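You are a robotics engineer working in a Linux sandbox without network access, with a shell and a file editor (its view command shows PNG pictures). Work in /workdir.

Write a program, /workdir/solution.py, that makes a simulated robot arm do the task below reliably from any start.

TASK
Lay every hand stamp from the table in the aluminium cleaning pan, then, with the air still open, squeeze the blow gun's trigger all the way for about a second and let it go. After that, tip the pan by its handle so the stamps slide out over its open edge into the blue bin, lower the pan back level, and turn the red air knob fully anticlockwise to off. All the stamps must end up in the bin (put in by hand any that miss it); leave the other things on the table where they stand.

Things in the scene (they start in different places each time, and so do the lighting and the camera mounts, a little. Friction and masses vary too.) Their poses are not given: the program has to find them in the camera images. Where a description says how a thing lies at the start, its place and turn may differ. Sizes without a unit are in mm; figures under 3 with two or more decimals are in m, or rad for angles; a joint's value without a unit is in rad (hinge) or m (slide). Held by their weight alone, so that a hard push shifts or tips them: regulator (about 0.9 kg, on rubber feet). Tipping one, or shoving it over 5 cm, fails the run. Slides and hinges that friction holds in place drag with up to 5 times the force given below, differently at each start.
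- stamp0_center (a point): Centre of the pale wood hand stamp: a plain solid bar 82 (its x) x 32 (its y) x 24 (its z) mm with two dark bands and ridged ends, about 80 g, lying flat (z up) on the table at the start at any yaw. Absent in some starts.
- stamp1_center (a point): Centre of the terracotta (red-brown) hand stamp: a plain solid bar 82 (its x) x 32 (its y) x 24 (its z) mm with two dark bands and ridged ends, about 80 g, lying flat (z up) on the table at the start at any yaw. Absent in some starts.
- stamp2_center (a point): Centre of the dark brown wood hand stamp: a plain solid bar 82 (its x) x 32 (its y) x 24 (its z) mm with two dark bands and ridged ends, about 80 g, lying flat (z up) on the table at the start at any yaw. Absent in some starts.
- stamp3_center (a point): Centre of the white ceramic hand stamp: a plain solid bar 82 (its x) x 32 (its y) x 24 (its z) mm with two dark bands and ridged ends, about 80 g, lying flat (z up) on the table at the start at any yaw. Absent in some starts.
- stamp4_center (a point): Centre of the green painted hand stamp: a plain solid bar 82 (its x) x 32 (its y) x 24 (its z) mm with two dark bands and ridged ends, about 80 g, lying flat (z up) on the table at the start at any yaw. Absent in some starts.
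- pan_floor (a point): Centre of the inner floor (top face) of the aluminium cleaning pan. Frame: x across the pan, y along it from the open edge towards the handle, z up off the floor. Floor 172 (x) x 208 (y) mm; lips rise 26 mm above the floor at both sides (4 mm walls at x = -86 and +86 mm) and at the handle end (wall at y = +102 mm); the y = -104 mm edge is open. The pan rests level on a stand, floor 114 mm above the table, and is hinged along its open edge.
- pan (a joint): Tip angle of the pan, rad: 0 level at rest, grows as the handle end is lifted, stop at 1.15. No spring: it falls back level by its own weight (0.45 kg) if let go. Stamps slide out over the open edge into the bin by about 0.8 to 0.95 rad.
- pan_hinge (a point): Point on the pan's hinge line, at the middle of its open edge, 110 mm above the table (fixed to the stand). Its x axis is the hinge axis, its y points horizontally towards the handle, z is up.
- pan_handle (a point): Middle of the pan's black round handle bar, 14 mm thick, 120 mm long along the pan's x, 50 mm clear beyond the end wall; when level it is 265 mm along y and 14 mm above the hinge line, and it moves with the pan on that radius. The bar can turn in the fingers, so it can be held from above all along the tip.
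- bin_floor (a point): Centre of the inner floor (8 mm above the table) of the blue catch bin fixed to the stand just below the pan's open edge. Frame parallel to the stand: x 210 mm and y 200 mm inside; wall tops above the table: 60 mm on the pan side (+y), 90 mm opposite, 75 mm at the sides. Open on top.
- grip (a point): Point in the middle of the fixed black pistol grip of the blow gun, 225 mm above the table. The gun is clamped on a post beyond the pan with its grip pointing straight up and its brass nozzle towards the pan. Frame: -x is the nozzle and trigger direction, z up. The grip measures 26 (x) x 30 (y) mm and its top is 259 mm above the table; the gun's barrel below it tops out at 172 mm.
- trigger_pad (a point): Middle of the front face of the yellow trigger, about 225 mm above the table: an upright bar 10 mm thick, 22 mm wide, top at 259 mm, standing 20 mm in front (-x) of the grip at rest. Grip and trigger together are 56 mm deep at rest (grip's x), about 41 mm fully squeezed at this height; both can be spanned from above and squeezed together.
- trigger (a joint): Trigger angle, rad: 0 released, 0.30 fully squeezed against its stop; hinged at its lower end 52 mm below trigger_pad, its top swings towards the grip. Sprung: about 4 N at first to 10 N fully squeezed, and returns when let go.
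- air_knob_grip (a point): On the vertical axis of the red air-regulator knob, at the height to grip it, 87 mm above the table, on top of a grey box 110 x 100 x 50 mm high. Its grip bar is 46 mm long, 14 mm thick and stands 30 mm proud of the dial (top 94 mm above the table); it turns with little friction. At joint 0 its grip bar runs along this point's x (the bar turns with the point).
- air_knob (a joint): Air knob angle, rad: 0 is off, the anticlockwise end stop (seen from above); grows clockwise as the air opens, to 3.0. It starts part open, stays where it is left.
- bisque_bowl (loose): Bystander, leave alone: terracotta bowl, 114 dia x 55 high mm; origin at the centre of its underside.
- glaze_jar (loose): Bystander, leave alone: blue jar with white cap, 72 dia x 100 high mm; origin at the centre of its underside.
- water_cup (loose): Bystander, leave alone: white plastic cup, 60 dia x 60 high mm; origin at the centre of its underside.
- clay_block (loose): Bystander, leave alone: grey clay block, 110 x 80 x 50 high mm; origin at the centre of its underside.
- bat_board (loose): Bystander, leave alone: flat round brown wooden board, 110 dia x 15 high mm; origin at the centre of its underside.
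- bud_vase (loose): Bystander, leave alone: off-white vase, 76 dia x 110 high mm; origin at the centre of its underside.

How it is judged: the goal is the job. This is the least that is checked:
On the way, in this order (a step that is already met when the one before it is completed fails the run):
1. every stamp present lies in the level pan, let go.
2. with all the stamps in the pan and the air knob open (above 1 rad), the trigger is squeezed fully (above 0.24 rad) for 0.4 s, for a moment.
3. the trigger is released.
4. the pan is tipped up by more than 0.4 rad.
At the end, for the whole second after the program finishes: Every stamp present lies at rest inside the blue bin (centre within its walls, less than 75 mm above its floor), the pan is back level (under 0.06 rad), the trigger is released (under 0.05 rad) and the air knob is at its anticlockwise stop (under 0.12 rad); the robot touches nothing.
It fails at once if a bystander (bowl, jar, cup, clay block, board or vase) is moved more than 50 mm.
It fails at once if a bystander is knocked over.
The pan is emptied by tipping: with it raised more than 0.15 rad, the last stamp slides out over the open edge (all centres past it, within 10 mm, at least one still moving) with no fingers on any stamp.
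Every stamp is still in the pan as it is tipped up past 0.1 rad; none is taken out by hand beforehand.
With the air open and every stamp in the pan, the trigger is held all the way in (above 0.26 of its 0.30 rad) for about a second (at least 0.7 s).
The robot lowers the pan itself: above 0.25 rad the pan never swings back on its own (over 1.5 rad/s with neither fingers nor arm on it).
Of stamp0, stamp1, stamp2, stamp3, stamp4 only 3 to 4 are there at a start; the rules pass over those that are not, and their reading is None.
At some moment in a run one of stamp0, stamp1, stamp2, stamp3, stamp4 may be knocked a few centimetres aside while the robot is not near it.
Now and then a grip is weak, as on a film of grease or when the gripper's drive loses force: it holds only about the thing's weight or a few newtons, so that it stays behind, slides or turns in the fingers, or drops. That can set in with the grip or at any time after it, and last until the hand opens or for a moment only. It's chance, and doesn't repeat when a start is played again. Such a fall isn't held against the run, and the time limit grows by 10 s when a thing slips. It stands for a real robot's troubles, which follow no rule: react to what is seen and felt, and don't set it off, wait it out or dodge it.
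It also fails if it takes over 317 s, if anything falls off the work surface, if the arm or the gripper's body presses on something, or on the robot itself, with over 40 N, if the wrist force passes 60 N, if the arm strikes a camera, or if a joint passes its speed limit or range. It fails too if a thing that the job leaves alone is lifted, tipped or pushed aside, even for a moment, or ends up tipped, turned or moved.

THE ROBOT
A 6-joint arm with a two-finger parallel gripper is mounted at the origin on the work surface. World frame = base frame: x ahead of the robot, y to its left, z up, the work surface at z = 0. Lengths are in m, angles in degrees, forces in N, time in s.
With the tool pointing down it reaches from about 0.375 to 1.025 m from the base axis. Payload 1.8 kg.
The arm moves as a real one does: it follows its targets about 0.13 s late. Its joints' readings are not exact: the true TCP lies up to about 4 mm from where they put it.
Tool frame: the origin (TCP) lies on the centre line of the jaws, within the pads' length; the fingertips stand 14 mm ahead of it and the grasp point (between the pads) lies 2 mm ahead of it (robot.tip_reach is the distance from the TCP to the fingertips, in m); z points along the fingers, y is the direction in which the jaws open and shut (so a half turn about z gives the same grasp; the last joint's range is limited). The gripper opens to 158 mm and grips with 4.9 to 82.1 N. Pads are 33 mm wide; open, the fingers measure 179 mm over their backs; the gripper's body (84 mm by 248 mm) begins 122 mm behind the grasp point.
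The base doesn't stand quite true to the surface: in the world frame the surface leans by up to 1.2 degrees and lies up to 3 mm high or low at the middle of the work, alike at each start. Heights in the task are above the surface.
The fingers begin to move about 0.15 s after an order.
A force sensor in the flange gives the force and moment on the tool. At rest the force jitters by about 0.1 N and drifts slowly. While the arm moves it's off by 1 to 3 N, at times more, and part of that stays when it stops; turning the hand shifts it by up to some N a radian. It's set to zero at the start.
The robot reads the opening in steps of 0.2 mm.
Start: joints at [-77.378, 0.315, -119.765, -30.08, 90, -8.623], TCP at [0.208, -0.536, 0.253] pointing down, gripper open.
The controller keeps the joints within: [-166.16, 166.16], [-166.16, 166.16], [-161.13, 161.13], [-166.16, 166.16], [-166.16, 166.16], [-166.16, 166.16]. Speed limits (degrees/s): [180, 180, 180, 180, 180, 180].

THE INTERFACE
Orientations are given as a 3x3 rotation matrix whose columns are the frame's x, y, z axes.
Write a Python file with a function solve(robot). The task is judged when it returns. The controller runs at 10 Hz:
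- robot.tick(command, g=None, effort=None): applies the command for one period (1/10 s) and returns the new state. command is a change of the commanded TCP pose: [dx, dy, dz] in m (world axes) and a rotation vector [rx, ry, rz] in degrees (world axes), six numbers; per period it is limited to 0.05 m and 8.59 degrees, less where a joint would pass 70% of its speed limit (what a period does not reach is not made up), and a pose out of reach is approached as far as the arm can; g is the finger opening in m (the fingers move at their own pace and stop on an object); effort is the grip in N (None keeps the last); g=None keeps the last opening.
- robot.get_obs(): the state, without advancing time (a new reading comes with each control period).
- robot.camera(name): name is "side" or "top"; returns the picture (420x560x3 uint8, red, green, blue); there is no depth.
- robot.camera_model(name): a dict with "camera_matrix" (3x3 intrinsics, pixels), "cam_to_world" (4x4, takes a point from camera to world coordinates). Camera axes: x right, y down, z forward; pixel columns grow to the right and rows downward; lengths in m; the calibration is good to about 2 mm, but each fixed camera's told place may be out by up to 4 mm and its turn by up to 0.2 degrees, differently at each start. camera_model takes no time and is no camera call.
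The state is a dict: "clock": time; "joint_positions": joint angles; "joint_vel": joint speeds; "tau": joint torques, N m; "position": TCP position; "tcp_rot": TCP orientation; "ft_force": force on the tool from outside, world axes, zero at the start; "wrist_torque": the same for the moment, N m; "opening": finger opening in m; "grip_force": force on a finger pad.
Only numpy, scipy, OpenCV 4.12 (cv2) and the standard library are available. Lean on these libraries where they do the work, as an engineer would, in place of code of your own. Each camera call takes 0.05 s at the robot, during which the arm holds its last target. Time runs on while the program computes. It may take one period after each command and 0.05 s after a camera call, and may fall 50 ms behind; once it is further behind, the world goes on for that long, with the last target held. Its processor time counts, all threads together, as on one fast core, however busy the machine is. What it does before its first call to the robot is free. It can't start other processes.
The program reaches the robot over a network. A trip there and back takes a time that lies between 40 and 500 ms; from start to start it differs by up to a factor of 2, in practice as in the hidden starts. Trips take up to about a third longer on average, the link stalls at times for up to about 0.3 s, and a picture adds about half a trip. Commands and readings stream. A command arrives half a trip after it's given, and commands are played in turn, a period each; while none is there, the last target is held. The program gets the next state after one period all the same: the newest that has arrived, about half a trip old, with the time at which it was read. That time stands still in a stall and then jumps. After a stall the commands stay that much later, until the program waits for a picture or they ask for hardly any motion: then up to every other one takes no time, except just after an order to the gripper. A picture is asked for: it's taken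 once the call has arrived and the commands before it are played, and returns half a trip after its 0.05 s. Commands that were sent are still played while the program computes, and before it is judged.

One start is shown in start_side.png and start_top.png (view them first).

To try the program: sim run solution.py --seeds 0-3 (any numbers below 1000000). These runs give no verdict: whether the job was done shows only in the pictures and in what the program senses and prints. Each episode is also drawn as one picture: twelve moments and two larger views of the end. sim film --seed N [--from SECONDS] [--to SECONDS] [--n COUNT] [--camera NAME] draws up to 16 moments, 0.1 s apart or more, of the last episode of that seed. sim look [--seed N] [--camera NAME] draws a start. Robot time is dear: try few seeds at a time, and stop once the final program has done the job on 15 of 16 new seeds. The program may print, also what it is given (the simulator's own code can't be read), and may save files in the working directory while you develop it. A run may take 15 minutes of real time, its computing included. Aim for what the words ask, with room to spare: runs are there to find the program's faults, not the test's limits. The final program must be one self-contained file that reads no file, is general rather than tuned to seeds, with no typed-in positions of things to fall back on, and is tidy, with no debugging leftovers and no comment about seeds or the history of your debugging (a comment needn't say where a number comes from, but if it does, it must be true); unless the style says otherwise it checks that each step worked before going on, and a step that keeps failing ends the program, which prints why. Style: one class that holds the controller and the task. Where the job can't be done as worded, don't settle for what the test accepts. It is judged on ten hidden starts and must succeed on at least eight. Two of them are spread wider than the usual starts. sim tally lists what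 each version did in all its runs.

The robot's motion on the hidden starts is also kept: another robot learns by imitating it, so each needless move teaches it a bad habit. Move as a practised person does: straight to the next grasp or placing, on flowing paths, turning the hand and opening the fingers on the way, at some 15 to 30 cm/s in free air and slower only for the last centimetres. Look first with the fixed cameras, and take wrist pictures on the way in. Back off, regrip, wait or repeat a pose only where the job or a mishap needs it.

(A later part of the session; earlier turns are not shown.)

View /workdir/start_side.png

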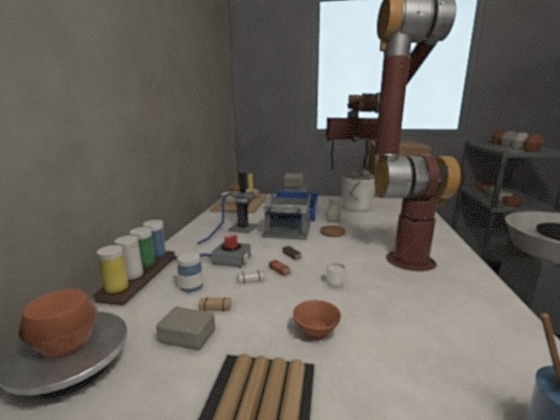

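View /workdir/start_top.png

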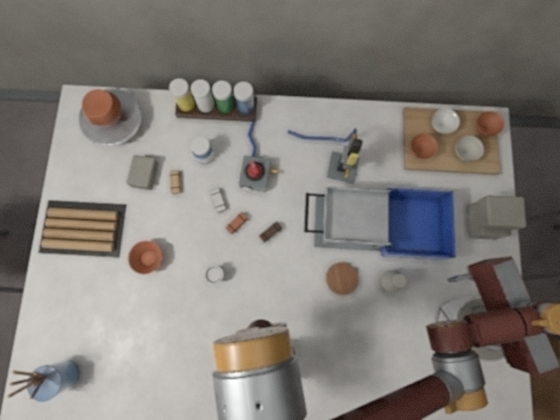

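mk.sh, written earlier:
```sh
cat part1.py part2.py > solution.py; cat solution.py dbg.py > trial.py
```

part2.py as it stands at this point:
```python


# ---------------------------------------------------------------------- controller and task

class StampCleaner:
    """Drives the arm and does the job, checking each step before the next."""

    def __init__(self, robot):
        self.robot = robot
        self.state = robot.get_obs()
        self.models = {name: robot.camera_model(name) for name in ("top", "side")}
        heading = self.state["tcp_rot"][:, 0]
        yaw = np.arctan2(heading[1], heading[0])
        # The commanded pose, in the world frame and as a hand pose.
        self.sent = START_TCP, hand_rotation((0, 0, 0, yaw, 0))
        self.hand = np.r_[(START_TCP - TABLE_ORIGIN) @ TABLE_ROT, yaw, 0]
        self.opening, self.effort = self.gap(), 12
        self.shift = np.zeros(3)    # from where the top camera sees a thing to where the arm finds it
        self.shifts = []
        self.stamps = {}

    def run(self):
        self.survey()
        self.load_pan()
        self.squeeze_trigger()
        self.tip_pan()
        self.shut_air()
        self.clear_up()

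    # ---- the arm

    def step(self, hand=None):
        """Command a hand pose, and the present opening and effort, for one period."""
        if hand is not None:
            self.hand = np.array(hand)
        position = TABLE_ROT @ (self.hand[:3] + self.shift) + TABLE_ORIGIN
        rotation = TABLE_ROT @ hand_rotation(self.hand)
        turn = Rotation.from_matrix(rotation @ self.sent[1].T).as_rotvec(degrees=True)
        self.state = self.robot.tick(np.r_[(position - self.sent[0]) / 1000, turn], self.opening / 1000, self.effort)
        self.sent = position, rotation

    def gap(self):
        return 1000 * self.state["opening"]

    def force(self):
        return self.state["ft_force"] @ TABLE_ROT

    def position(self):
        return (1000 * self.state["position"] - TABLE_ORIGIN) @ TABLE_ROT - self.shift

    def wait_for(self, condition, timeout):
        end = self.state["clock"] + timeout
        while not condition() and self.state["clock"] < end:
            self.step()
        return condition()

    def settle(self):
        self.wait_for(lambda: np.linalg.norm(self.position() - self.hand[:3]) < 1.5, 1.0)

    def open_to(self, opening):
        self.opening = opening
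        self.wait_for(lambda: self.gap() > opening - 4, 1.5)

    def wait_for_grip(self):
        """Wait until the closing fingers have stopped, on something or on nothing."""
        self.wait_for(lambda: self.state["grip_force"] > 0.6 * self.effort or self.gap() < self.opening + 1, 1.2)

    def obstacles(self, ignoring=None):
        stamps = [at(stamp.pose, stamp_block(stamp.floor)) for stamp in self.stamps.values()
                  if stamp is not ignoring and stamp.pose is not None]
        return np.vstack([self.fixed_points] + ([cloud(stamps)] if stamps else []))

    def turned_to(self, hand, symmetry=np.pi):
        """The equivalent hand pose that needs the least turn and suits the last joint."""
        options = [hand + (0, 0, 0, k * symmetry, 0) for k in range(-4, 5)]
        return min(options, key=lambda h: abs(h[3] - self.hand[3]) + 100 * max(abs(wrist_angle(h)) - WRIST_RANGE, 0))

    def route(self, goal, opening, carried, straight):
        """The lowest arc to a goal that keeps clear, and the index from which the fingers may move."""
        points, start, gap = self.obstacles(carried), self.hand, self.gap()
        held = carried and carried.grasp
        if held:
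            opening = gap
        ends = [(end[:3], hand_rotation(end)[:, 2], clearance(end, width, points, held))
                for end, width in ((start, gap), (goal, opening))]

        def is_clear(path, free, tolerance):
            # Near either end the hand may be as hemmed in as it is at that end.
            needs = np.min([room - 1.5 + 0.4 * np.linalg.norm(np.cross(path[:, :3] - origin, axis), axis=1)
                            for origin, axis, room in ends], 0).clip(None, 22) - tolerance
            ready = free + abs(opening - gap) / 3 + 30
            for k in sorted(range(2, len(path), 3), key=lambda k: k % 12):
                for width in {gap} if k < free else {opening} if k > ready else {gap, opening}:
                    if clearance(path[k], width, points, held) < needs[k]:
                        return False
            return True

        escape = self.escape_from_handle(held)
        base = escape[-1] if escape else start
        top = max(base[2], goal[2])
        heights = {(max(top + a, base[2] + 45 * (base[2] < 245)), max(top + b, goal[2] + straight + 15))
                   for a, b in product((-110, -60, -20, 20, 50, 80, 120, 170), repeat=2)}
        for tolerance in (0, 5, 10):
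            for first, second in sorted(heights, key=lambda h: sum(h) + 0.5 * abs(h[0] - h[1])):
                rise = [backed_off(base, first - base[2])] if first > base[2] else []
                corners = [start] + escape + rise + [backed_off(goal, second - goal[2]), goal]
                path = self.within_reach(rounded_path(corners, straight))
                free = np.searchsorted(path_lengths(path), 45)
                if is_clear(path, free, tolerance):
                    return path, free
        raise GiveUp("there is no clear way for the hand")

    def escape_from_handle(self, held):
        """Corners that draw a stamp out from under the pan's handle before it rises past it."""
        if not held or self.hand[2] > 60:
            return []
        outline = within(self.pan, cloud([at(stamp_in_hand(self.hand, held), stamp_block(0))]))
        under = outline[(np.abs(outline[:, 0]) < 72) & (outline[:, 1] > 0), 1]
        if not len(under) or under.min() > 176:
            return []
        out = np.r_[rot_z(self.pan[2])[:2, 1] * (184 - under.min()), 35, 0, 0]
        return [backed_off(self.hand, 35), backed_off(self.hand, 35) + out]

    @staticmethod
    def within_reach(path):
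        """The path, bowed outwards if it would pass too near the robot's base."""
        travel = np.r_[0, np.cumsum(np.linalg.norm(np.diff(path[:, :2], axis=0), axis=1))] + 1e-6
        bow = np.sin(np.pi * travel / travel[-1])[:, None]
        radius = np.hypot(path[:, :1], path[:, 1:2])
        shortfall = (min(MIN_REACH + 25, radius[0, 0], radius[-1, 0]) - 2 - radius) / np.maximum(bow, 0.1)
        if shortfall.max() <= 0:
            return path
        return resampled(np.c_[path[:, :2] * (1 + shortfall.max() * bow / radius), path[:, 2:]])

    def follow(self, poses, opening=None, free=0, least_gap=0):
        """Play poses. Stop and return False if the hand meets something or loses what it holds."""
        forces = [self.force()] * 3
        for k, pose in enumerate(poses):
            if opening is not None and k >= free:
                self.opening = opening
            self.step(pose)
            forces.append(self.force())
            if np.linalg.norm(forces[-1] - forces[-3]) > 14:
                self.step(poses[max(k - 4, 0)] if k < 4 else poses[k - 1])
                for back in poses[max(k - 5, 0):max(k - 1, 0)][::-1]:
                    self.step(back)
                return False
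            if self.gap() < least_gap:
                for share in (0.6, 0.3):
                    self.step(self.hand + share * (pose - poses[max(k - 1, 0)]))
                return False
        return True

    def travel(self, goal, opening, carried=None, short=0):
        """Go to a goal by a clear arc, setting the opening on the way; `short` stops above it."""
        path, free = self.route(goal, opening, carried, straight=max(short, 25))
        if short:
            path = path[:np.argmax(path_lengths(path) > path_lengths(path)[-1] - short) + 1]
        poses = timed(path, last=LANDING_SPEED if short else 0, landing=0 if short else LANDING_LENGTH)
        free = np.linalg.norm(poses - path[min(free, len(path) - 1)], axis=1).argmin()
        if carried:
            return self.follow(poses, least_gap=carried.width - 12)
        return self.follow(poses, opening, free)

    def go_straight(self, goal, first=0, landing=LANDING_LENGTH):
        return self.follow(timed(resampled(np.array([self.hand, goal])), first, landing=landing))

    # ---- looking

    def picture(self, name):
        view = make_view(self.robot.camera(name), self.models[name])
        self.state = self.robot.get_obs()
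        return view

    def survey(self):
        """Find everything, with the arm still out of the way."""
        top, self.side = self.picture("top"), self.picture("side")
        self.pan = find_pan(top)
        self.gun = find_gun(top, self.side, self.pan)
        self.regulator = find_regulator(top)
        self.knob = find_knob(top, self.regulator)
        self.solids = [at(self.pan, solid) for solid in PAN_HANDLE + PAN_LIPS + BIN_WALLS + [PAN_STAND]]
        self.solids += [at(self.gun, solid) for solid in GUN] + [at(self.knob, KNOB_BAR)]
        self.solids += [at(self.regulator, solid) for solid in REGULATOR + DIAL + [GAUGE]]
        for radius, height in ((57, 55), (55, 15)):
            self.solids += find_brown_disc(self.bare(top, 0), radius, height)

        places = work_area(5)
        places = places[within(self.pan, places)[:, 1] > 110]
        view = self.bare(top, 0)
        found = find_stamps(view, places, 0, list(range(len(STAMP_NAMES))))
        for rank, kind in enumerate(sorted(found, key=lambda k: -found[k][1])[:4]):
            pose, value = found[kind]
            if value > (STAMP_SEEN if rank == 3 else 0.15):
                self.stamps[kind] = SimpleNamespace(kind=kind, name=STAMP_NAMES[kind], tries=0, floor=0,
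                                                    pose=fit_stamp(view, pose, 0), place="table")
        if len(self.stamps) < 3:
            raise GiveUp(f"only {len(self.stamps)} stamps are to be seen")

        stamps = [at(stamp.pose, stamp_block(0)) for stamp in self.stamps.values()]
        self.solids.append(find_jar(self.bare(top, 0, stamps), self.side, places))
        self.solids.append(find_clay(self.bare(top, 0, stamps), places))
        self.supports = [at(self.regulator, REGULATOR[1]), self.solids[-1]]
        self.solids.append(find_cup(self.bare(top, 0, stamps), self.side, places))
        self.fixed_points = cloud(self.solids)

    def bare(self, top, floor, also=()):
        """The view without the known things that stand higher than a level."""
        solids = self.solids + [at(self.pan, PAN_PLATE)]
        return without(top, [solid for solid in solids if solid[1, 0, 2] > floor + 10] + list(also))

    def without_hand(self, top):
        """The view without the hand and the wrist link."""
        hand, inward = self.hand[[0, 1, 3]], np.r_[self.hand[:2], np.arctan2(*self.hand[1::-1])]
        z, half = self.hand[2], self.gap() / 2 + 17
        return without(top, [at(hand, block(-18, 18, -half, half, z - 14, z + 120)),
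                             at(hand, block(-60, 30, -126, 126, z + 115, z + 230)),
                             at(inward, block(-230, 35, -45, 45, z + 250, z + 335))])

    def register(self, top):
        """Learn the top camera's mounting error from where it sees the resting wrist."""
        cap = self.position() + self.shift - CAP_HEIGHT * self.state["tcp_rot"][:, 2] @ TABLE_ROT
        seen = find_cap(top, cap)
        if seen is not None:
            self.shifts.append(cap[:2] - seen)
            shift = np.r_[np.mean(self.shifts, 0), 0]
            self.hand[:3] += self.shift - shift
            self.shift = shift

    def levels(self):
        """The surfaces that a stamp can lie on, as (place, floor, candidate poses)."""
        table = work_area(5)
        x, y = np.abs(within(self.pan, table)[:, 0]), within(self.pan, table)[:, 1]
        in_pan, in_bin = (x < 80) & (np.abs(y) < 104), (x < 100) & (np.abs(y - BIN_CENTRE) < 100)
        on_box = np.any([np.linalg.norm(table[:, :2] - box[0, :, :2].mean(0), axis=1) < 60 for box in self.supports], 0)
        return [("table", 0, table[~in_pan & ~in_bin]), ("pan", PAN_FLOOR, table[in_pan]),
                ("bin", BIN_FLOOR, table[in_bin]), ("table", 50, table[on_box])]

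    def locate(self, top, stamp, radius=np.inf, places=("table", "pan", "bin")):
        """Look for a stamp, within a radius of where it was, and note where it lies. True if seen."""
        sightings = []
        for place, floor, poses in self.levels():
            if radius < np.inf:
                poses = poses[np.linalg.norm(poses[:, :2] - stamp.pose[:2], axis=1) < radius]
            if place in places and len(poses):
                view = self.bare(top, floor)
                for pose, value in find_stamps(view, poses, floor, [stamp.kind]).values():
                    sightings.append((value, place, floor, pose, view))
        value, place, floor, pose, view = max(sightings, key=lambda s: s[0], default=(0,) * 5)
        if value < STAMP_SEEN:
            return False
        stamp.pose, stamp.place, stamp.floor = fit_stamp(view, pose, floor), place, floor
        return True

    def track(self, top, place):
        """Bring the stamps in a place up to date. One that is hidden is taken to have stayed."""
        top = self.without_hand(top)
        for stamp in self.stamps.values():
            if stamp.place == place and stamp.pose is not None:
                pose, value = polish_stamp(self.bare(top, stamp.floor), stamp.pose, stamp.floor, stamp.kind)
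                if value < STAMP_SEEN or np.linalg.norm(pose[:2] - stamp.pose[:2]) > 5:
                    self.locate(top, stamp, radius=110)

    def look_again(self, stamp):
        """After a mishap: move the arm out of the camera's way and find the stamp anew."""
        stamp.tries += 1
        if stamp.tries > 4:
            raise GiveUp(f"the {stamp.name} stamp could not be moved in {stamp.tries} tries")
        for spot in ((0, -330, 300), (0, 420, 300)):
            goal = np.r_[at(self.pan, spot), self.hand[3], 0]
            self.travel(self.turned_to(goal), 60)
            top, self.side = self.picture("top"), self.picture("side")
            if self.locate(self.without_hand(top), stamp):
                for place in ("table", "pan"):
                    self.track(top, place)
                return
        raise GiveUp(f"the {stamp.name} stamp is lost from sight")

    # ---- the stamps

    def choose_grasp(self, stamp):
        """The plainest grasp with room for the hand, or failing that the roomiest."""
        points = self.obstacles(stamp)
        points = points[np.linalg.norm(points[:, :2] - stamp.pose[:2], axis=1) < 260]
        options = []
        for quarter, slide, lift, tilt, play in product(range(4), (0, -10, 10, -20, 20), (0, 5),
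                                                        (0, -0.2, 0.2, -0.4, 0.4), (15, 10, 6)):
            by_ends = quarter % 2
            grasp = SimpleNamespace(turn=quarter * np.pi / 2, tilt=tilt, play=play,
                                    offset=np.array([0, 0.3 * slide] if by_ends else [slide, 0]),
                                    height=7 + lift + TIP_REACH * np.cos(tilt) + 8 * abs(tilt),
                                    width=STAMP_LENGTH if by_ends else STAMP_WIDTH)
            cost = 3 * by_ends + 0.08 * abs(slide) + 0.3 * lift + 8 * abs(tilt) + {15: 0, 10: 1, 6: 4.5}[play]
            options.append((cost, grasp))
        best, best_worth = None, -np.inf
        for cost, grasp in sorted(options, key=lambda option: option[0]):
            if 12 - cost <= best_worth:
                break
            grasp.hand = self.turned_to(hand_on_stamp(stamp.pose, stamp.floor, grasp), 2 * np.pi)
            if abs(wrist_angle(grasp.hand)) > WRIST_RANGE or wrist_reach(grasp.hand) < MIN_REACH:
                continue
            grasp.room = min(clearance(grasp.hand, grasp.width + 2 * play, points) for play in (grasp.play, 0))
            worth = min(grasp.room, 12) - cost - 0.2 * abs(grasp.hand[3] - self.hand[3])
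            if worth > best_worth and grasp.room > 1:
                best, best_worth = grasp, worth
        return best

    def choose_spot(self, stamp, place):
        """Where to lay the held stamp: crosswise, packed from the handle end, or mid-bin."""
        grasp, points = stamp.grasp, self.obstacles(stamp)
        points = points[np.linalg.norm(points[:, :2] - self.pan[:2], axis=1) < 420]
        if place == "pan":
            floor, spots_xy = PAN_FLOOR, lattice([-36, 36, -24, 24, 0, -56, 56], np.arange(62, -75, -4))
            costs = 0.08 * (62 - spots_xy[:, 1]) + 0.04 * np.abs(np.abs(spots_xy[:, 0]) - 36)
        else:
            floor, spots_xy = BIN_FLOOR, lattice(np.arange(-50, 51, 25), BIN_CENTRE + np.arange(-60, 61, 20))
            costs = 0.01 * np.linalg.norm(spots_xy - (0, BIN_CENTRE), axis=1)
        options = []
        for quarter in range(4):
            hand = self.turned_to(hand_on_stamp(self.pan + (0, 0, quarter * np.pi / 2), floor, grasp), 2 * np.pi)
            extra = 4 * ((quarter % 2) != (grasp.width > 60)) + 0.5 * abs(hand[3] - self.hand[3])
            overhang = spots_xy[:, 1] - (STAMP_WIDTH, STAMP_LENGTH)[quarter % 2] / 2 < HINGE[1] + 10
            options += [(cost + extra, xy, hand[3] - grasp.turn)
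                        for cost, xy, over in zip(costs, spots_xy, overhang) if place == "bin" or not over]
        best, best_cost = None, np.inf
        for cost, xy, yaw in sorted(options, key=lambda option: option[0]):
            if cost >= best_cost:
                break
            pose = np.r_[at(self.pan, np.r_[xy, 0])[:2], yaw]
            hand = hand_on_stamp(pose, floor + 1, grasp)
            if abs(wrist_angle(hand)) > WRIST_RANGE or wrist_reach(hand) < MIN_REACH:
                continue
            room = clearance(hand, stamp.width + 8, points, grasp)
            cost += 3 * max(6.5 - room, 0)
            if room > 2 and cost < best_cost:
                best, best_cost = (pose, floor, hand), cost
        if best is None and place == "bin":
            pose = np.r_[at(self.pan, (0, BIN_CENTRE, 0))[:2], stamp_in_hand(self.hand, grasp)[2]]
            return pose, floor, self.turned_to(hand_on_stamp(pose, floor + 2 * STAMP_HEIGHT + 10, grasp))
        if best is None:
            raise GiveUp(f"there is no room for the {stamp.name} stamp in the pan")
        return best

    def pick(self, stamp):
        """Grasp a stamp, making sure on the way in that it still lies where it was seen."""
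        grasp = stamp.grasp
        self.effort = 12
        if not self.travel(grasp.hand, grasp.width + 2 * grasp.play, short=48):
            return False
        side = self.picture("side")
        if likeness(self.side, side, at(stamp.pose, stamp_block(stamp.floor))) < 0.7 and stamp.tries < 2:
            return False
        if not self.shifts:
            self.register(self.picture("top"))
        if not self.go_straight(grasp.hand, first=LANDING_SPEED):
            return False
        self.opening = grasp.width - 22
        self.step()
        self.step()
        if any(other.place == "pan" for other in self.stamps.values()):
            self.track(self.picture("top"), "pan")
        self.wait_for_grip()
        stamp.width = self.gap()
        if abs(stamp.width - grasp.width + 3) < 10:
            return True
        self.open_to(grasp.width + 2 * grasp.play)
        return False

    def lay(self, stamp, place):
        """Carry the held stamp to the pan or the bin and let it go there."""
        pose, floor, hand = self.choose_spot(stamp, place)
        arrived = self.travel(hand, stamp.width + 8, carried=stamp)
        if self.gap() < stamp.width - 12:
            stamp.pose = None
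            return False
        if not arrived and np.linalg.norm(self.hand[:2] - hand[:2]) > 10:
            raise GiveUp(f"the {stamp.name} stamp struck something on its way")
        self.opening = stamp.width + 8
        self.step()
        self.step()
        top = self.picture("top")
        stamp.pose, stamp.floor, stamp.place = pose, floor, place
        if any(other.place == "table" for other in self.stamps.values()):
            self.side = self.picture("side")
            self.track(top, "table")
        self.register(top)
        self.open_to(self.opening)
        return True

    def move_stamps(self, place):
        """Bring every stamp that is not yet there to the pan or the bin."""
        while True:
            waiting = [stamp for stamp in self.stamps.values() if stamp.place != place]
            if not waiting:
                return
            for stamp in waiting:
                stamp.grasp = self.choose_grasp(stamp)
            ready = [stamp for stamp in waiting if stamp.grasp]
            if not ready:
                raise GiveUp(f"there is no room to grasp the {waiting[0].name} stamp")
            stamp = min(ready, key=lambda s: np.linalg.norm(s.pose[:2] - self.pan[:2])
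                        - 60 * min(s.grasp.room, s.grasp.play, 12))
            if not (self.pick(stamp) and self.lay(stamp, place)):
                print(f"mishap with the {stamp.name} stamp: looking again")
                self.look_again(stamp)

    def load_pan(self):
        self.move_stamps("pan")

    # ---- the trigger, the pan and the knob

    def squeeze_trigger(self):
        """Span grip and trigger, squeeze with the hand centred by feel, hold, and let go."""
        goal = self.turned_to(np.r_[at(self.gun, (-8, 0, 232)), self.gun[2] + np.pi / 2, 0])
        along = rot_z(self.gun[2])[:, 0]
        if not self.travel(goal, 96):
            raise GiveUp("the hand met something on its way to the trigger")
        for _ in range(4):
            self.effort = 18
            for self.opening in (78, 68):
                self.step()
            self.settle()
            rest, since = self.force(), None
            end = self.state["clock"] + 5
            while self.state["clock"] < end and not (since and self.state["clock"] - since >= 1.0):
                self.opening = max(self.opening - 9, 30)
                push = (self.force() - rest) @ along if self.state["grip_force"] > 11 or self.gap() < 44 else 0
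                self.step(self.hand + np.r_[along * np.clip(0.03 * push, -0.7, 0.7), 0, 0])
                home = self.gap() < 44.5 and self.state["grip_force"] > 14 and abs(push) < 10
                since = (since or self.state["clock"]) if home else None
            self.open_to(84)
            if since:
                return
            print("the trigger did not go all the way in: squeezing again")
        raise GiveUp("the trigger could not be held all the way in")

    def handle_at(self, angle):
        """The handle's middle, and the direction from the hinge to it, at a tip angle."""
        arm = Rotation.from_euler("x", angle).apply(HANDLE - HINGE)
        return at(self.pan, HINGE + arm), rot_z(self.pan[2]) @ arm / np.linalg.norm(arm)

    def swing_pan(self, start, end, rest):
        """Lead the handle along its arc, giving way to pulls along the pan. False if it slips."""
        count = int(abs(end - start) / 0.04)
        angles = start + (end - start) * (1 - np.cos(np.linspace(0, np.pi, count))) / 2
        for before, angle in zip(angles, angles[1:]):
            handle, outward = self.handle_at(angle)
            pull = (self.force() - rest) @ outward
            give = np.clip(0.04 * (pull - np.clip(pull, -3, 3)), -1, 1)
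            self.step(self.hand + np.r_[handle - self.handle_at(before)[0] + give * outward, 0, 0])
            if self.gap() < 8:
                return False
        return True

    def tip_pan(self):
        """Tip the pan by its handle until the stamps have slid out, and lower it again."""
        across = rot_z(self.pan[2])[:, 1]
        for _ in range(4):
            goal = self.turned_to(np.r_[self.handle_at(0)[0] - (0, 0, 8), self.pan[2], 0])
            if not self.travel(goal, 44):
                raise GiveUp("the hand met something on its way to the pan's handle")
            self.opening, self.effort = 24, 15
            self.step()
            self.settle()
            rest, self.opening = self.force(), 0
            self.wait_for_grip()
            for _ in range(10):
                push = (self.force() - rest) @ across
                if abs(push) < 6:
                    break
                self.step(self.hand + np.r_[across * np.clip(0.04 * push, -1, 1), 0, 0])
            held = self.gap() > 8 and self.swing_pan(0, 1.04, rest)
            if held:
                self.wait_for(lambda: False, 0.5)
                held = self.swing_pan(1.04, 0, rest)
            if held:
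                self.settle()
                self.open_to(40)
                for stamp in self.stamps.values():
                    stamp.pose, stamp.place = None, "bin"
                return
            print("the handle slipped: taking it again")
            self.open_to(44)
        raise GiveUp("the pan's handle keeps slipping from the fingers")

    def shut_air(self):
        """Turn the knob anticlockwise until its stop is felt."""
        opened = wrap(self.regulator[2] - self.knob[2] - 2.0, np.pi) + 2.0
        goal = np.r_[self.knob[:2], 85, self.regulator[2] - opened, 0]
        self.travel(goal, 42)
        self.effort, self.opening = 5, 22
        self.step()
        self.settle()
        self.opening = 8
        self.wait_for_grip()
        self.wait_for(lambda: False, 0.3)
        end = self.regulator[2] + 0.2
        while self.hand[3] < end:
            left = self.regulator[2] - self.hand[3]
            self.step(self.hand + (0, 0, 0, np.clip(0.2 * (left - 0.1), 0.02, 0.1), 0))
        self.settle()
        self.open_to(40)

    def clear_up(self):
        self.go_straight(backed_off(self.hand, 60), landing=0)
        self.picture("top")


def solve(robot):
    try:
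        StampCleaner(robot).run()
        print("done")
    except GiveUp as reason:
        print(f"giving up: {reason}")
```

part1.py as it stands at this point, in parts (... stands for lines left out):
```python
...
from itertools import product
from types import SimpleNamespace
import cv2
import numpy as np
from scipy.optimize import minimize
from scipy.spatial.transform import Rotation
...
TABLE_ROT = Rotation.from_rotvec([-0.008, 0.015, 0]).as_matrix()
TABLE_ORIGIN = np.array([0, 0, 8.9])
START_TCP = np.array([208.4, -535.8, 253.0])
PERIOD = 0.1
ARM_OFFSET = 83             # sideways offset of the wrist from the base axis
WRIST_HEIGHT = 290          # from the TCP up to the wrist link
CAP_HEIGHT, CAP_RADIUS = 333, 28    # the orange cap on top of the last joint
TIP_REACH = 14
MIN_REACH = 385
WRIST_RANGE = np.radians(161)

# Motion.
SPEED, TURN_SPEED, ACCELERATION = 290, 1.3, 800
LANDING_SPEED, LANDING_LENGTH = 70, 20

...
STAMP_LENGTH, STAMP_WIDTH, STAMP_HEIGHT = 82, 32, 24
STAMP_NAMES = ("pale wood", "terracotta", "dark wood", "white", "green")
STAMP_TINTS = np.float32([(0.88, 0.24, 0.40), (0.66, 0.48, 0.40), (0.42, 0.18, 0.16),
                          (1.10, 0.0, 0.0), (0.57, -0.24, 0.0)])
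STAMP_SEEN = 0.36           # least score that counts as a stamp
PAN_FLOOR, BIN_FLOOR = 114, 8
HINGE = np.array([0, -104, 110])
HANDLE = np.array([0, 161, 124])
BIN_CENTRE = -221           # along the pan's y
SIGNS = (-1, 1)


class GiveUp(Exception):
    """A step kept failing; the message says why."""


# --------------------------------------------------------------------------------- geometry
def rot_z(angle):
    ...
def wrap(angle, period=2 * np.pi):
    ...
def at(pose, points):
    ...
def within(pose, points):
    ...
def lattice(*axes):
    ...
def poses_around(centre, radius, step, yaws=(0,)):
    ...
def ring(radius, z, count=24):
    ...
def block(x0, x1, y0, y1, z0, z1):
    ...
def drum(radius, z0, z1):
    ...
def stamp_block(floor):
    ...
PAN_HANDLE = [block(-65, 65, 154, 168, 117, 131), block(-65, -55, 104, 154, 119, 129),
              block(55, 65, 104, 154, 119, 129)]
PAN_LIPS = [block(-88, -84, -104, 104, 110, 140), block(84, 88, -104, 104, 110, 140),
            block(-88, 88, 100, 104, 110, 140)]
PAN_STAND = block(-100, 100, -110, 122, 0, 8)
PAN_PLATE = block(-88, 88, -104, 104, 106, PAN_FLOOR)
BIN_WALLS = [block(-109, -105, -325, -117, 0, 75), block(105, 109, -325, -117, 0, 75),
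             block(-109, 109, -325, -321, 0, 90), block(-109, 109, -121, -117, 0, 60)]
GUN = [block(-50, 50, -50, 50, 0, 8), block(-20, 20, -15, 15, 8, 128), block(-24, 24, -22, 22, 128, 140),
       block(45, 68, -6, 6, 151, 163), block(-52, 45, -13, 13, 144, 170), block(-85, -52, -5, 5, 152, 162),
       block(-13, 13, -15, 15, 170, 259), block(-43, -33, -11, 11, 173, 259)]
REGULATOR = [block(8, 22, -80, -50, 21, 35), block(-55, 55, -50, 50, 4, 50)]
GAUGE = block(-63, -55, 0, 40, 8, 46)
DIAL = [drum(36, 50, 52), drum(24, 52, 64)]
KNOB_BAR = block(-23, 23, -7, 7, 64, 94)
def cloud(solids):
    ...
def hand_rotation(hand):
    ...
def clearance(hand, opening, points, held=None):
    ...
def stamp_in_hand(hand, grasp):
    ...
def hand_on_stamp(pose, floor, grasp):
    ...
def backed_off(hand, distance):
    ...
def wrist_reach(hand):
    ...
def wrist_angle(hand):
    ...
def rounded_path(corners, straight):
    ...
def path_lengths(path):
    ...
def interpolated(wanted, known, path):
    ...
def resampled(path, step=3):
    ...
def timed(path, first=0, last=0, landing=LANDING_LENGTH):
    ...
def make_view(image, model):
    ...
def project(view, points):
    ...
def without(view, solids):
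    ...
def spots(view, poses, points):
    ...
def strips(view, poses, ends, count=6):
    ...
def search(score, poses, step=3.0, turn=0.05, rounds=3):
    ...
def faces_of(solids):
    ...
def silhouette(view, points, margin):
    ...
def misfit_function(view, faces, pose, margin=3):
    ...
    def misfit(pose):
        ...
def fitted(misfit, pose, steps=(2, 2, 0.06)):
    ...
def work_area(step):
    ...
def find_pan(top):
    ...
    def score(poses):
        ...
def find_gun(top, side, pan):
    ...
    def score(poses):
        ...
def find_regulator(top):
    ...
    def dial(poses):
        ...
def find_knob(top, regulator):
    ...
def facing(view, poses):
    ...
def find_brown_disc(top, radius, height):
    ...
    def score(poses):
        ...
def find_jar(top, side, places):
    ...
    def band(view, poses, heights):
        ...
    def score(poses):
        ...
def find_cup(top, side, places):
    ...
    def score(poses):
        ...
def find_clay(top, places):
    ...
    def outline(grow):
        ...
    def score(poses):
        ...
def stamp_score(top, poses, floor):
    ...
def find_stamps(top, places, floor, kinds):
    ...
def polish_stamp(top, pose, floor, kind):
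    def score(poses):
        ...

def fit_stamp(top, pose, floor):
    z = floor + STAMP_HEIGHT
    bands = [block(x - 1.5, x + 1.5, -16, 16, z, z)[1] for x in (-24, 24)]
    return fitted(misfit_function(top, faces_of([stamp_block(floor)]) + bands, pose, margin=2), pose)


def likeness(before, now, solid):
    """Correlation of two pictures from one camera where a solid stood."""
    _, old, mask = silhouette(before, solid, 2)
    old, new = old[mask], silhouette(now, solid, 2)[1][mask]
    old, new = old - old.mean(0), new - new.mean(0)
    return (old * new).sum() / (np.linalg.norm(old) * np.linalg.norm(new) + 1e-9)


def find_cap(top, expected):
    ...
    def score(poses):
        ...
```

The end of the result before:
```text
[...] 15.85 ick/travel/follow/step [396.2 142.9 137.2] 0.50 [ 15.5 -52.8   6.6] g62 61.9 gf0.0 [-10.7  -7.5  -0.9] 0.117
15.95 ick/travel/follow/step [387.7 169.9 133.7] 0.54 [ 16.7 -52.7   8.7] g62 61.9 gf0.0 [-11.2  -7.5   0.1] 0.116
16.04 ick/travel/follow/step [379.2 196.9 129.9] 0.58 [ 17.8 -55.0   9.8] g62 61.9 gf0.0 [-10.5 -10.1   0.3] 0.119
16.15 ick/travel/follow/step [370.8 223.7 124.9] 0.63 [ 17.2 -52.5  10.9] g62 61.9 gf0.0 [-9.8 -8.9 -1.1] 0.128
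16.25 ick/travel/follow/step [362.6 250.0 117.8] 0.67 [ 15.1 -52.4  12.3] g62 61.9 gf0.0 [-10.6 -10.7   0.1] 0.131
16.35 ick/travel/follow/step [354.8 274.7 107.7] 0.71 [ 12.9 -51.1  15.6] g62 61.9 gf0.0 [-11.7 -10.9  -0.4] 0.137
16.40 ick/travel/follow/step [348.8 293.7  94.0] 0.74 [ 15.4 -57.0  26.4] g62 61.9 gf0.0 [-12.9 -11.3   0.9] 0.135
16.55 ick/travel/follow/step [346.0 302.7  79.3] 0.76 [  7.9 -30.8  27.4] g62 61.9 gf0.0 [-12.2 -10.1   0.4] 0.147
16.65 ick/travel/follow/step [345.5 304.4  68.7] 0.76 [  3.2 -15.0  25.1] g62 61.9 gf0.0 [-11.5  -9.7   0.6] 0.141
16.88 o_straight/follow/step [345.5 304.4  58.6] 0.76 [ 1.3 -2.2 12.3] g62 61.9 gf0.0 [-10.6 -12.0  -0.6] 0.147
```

```bash
cd /workdir; python3 - <<'E'
t=open('part2.py').read()
def rep(a,b,n=1):
    global t
    assert t.count(a)>=1,a
    t=t.replace(a,b)
def between(a,b,new):
    global t
    i=t.index(a);j=t.index(b,i);t=t[:i]+new+t[j:]
rep("        self.shifts = []\n","        self.shifts = []\n        self.rest = self.force()    # the force reading when the fingers were last free\n")
rep("        self.sent = position, rotation\n","""        self.sent = position, rotation
        if self.state["grip_force"] < 0.2:
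            self.rest = (self.rest + self.force()) / 2
""")
rep("        self.load_pan()\n",'        self.move_stamps("pan")\n')
rep("        self.clear_up()\n","        self.check_bin()\n")
between("    def load_pan","    # ---- the trigger","")
between("    def settle","    def open_to",'''    def settle(self, tolerance):
        """Let the arm catch up. If it can't, carry on from where it is."""
        if not self.wait_for(lambda: np.linalg.norm(self.position() - self.hand[:3]) < tolerance, 1.2):
            self.hand[:3] = self.position()
            self.sent = 1000 * self.state["position"], self.sent[1]

''')
between("    def wait_for_grip","    def obstacles",'''    def wait_for_grip(self):
        """Wait until the closing fingers have stopped, on something or on nothing."""
        self.wait_for(lambda: self.state["grip_force"] > 0.6 * self.effort or self.gap() < self.opening + 1, 1.2)

    def give_way(self, direction, slack, gain=0.04):
        """A small move along a direction that eases a force felt along it, beyond some slack."""
        push = (self.force() - self.rest) @ direction
        return np.r_[direction * np.clip(gain * (push - np.clip(push, -slack, slack)), -1, 1), 0, 0]

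''')
rep(".clip(None, 22) - tolerance",".clip(None, 30 if held else 22) - tolerance")
between("        forces = [self.force()] * 3","    def travel",'''        felt = [(self.force(), self.position())] * 2
        for k, pose in enumerate(poses):
            if opening is not None and k >= free:
                self.opening = opening
            self.step(pose)
            felt.append((self.force(), self.position()))
            force_before, place_before = felt[-3]
            if np.linalg.norm(self.force() - force_before) > 14:
                clear = np.linalg.norm(poses[:k + 1, :3] - place_before, axis=1).argmin()
                for earlier in poses[clear:k][::-1]:
                    self.step(earlier)
                return False
            if self.gap() < least_gap:
                return False
        return True

''')
rep("        path, free = self.route(goal,","        self.settle(8)\n        path, free = self.route(goal,")
rep("((0, -330, 300), (0, 420, 300))","((0, -220, 260), (0, 480, 260))")
between("        best, best_cost = None, np.inf","    def pick",'''        options.sort(key=lambda option: option[0])
        for level in floor + np.arange(3) * (STAMP_HEIGHT + 4):     # on top of the others if need be
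            best, best_cost = None, np.inf
            for cost, xy, yaw in options:
                if cost >= best_cost:
                    break
                pose = np.r_[at(self.pan, np.r_[xy, 0])[:2], yaw]
                hand = hand_on_stamp(pose, level + 1, grasp)
                if abs(wrist_angle(hand)) > WRIST_RANGE or wrist_reach(hand) < MIN_REACH:
                    continue
                room = clearance(hand, stamp.width + 8, points, grasp)
                cost += 3 * max(6.5 - room, 0)
                if room > 2 and cost < best_cost:
                    best, best_cost = (pose, level, hand), cost
            if best:
                return best
        raise GiveUp(f"there is no room for the {stamp.name} stamp in the {place}")

''')
between("    def squeeze_trigger","    def handle_at",'''    def squeeze_trigger(self):
        """Span grip and trigger, squeeze with the hand centred by feel, hold, and let go."""
        goal = self.turned_to(np.r_[at(self.gun, (-8, 0, 232)), self.gun[2] + np.pi / 2, 0])
        along = rot_z(self.gun[2])[:, 0]
        if not self.travel(goal, 96):
            raise GiveUp("the hand met something on its way to the trigger")
        for _ in range(4):
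            self.effort, self.opening = 22, 80
            end, since = self.state["clock"] + 4, None
            # The fingers' delay in opening makes the hold up to about a second.
            while self.state["clock"] < (end if since is None else since + 0.8):
                self.opening = max(self.opening - 10, 30)
                firm = self.state["grip_force"] > 16
                self.step(self.hand + firm * self.give_way(along, 2, gain=0.03))
                centred = abs((self.force() - self.rest) @ along) < 10
                if not (self.gap() < 44 and self.state["grip_force"] > 18 and centred):
                    since = None
                elif since is None:
                    since = self.state["clock"]
            self.open_to(88)
            if since is not None:
                return
            print("the trigger did not go all the way in: squeezing again")
        raise GiveUp("the trigger could not be held all the way in")

''')
between("    def swing_pan","def solve",'''    def swing_pan(self, start, end):
        """Lead the handle along its arc, giving way to pulls along the pan. False if it slips."""
        angles = start + (end - start) * (1 - np.cos(np.linspace(0, np.pi, 26))) / 2
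        for before, angle in zip(angles, angles[1:]):
            if self.gap() < 8:
                return False
            handle, outward = self.handle_at(angle)
            self.step(self.hand + np.r_[handle - self.handle_at(before)[0], 0, 0] + self.give_way(outward, 3))
        return True

    def tip_pan(self, angle=1.04):
        """Tip the pan by its handle until the stamps have slid out, and lower it again."""
        across = rot_z(self.pan[2])[:, 1]
        for _ in range(4):
            goal = self.turned_to(np.r_[self.handle_at(0)[0] - (0, 0, 8), self.pan[2], 0])
            if not self.travel(goal, 44):
                raise GiveUp("the hand met something on its way to the pan's handle")
            self.opening, self.effort = 0, 15
            self.wait_for_grip()
            for _ in range(10):
                if not self.give_way(across, 8).any():
                    break
                self.step(self.hand + self.give_way(across, 0))
            held = self.swing_pan(0, angle)
            if held:
                self.wait_for(lambda: self.gap() < 8, 0.4)
                held = self.swing_pan(angle, 0)
            self.open_to(44)
            if held:
                for stamp in self.stamps.values():
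                    stamp.pose, stamp.place = None, "bin"
                return
            print("the handle slipped: taking it again")
        raise GiveUp("the pan's handle keeps slipping from the fingers")

    def turn_knob(self):
        """Turn the held knob anticlockwise. Returns whether its stop was felt, and its heading.

        The grip is kept light, so that at the stop the bar levers the fingers apart before it can
        drag the regulator round.
        """
        off, drag, speed = self.regulator[2], [], 0
        while True:
            heading = self.state["tcp_rot"][:, 0] @ TABLE_ROT
            levered = max(self.gap() - KNOB_THICKNESS, 0) / PAD_WIDTH
            left = off - self.hand[3] - wrap(np.arctan2(heading[1], heading[0]) - self.hand[3]) + levered
            torque = -self.state["wrist_torque"][2]
            if left > 0.2 or not drag:
                drag.append(torque)
            elif levered > 0.03 and torque > np.median(drag[-6:]) + 0.05:
                return True, off - left
            if levered > 0.25 or left < -0.35 or wrist_angle(self.hand) < -WRIST_RANGE:
                return False, off - left
            if levered > 0.04:
                self.effort = min(self.effort + 1, 14)
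            speed = min(speed + 0.04, np.clip(0.3 * (off - self.hand[3] - 0.05), 0.03, 0.11))
            self.step(self.hand + (0, 0, 0, speed, 0))

    def shut_air(self):
        """Grip the knob's bar and turn it to its anticlockwise stop."""
        off = self.regulator[2]
        heading = off - 1.9 - wrap(off - self.knob[2] - 1.9, np.pi)     # it starts part open
        for attempt in range(4):
            # Of the two ways round, take the one from which the last joint can do most of the turn.
            # Gripping swings the bar into line, so the hand may start a little ahead of it.
            goals = [np.r_[self.knob[:2], 85, heading + k * np.pi, 0] for k in (-1, 0, 1)]
            goal = min((g for g in goals if wrist_angle(g) < WRIST_RANGE + 0.3), key=lambda g: abs(g[3] - self.hand[3])
                       + 100 * max(off - heading + 0.25 - wrist_angle(g) - WRIST_RANGE, 0))
            half_turns = goal[3] - heading
            goal[3] += max(wrist_angle(goal) - WRIST_RANGE, 0)
            in_place = attempt and abs(goal[3] - self.hand[3]) < 0.7
            if not (self.go_straight(goal) if in_place else self.travel(goal, 44)):
                raise GiveUp("the hand met something on its way to the air knob")
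            self.opening, self.effort = 8, 6
            self.wait_for_grip()
            if self.gap() < KNOB_THICKNESS - 4:
                raise GiveUp("the air knob is not between the fingers")
            stopped, heading = self.turn_knob(off + half_turns)
            heading -= half_turns
            self.open_to(40)
            if stopped:
                self.go_straight(backed_off(self.hand, 60), landing=0)
                return
            print("the knob's stop was not reached: gripping again")
        raise GiveUp("the air knob could not be turned to its stop")

    def check_bin(self):
        """See that every stamp is in the bin; tip out or fetch any that is not."""
        for _ in range(4):
            top, self.side = self.without_hand(self.picture("top")), self.picture("side")
            for stamp in self.stamps.values():
                stamp.pose, stamp.place = None, "bin"
                if not self.locate(top, stamp, places=["bin"]) and not self.locate(top, stamp, least=0.45):
                    if not shows_in_bin(top, self.pan, stamp.kind):
                        self.look_again(stamp)
            places = {stamp.place for stamp in self.stamps.values()}
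            if places == {"bin"}:
                return
            if "pan" in places:
                print("a stamp stayed in the pan: tipping again")
                self.tip_pan(1.09)
            else:
                print("a stamp missed the bin: putting it in by hand")
                self.move_stamps("bin")
            self.travel(self.turned_to(np.r_[at(self.pan, (0, 400, 260)), self.hand[3], 0]), 60)
        raise GiveUp("the stamps could not all be got into the bin")


''')
rep("def turn_knob(self):","def turn_knob(self, off):")
rep("off, drag, speed = self.regulator[2], [], 0","drag, speed = [], 0")
rep('places=("table", "pan", "bin")):','places=("table", "pan", "bin"), least=STAMP_SEEN):')
rep("if value < STAMP_SEEN:\n            return False","if value < least:\n            return False")
open('part2.py','w').write(t)
t=open('part1.py').read()
rep("TIP_REACH = 14\n","TIP_REACH, PAD_WIDTH = 14, 33\n")
rep("SIGNS = (-1, 1)\n","KNOB_THICKNESS = 14\nSIGNS = (-1, 1)\n")
rep("def likeness(",'''def shows_in_bin(top, pan, kind):
    """Whether a patch of a stamp's colour shows in the bin, as from a stamp in a heap."""
    places = at(pan, lattice(np.arange(-90, 91, 4), BIN_CENTRE + np.arange(-88, 89, 4), [0]))
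    off_tint = (spots(top, places, ring(4, 35, 4)) - STAMP_TINTS[kind]) * (0.35, 1, 0.8)
    return (np.linalg.norm(off_tint, axis=2).max(1) < 0.2).sum() >= 8


def likeness(''')
open('part1.py','w').write(t)
E
sh mk.sh; sim run trial.py --seeds 6-7;  sim run trial.py --seeds 15
```

```text
seed 6: ran (37.88 s, 0.71 s of it while the program computed)
  peaks (forces smoothed over 0.04 s; joint_speed as a share of its limit): {'wrist_N': 4.88, 'joint_speed': 0.6}
  printed:
    /workdir/logs/l_1643682.pkl
    
    t0.4 pick green [532.5 -26.2   1.6] turn 3.1 off [0 0] h 22 tilt -0.2 play 15 room 24.0; like 0.93; w 32.0
    t8.9 pick white [560.6 205.2   2. ] turn 3.1 off [0 0] h 21 tilt 0.0 play 15 room 54.2; like 0.96; w 32.0
    t15.8 pick terracotta [563.  342.7   2.6] turn 3.1 off [0 0] h 21 tilt 0.0 play 15 room 21.0; like 0.99; w 32.0
    t23.6 pick pale wood [291.  365.6   2.3] turn 3.1 off [0 0] h 21 tilt 0.0 play 10 room 12.4; like 0.98; w 50.2mishap with the pale wood stamp: looking again
    giving up the pale wood stamp is lost from sight
    shifts [[3.0, -3.0], [-0.3, -1.1], [1.5, -3.0], [1.1, -3.0]]
seed 7: ran (49.93 s, 1.2 s of it while the program computed)
  peaks (forces smoothed over 0.04 s; joint_speed as a share of its limit): {'wrist_N': 17.81, 'joint_speed': 0.48}
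  printed:
    /workdir/logs/l_1710898.pkl
    
    t0.3 pick green [571.7 125.4   1.3] turn 3.1 off [0 0] h 21 tilt 0.0 play 15 room 15.6; like 0.98; w 32.0
    t9.2 pick terracotta [4.307e+02 1.830e+02 3.000e-01] turn 0.0 off [0 0] h 26 tilt 0.0 play 15 room 12.4; like 0.99; w 32.0
    t14.9 pick white [446.6 279.4   2.6] turn 3.1 off [0 0] h 21 tilt 0.0 play 15 room 46.2; like 0.93; w 32.3
    t21.0 pick pale wood [573.3 405.4   0. ] turn 0.0 off [-20   0] h 21 tilt 0.0 play 10 room 11.3; like 0.99; w 32.3done
    shifts [[4.4, -0.4], [3.7, -0.4], [2.7, -2.2], [3.0, -1.9], [3.6, -2.2]]
seed 6 drawn, picture: /workdir/pics/film_37_6.png
seed 7 drawn, picture: /workdir/pics/film_37_7.png
2 run
seed 15: ran (45.25 s, 0.71 s of it while the program computed)
  peaks (forces smoothed over 0.04 s; joint_speed as a share of its limit): {'wrist_N': 26.75, 'joint_speed': 0.57}
  printed:
    /workdir/logs/l_1710808.pkl
    
    t0.4 pick dark wood [510.7  69.6   2.8] turn 1.6 off [0. 0.] h 22 tilt -0.2 play 15 room 17.3; like 0.97; w 82.0
    t9.7 pick white [4.357e+02 2.508e+02 4.000e-01] turn 0.0 off [0 0] h 21 tilt 0.0 play 15 room 27.5; like 0.95; w 32.0
    t16.0 pick terracotta [462.5 332.    2.8] turn 3.1 off [0 0] h 21 tilt 0.0 play 15 room inf; like 0.97; w 32.0done
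    shifts [[2.0, -3.9], [-1.0, -5.8], [0.4, -4.5], [0.4, -5.6]]
seed 15 drawn, picture: /workdir/pics/film_38_15.png
1 run
```

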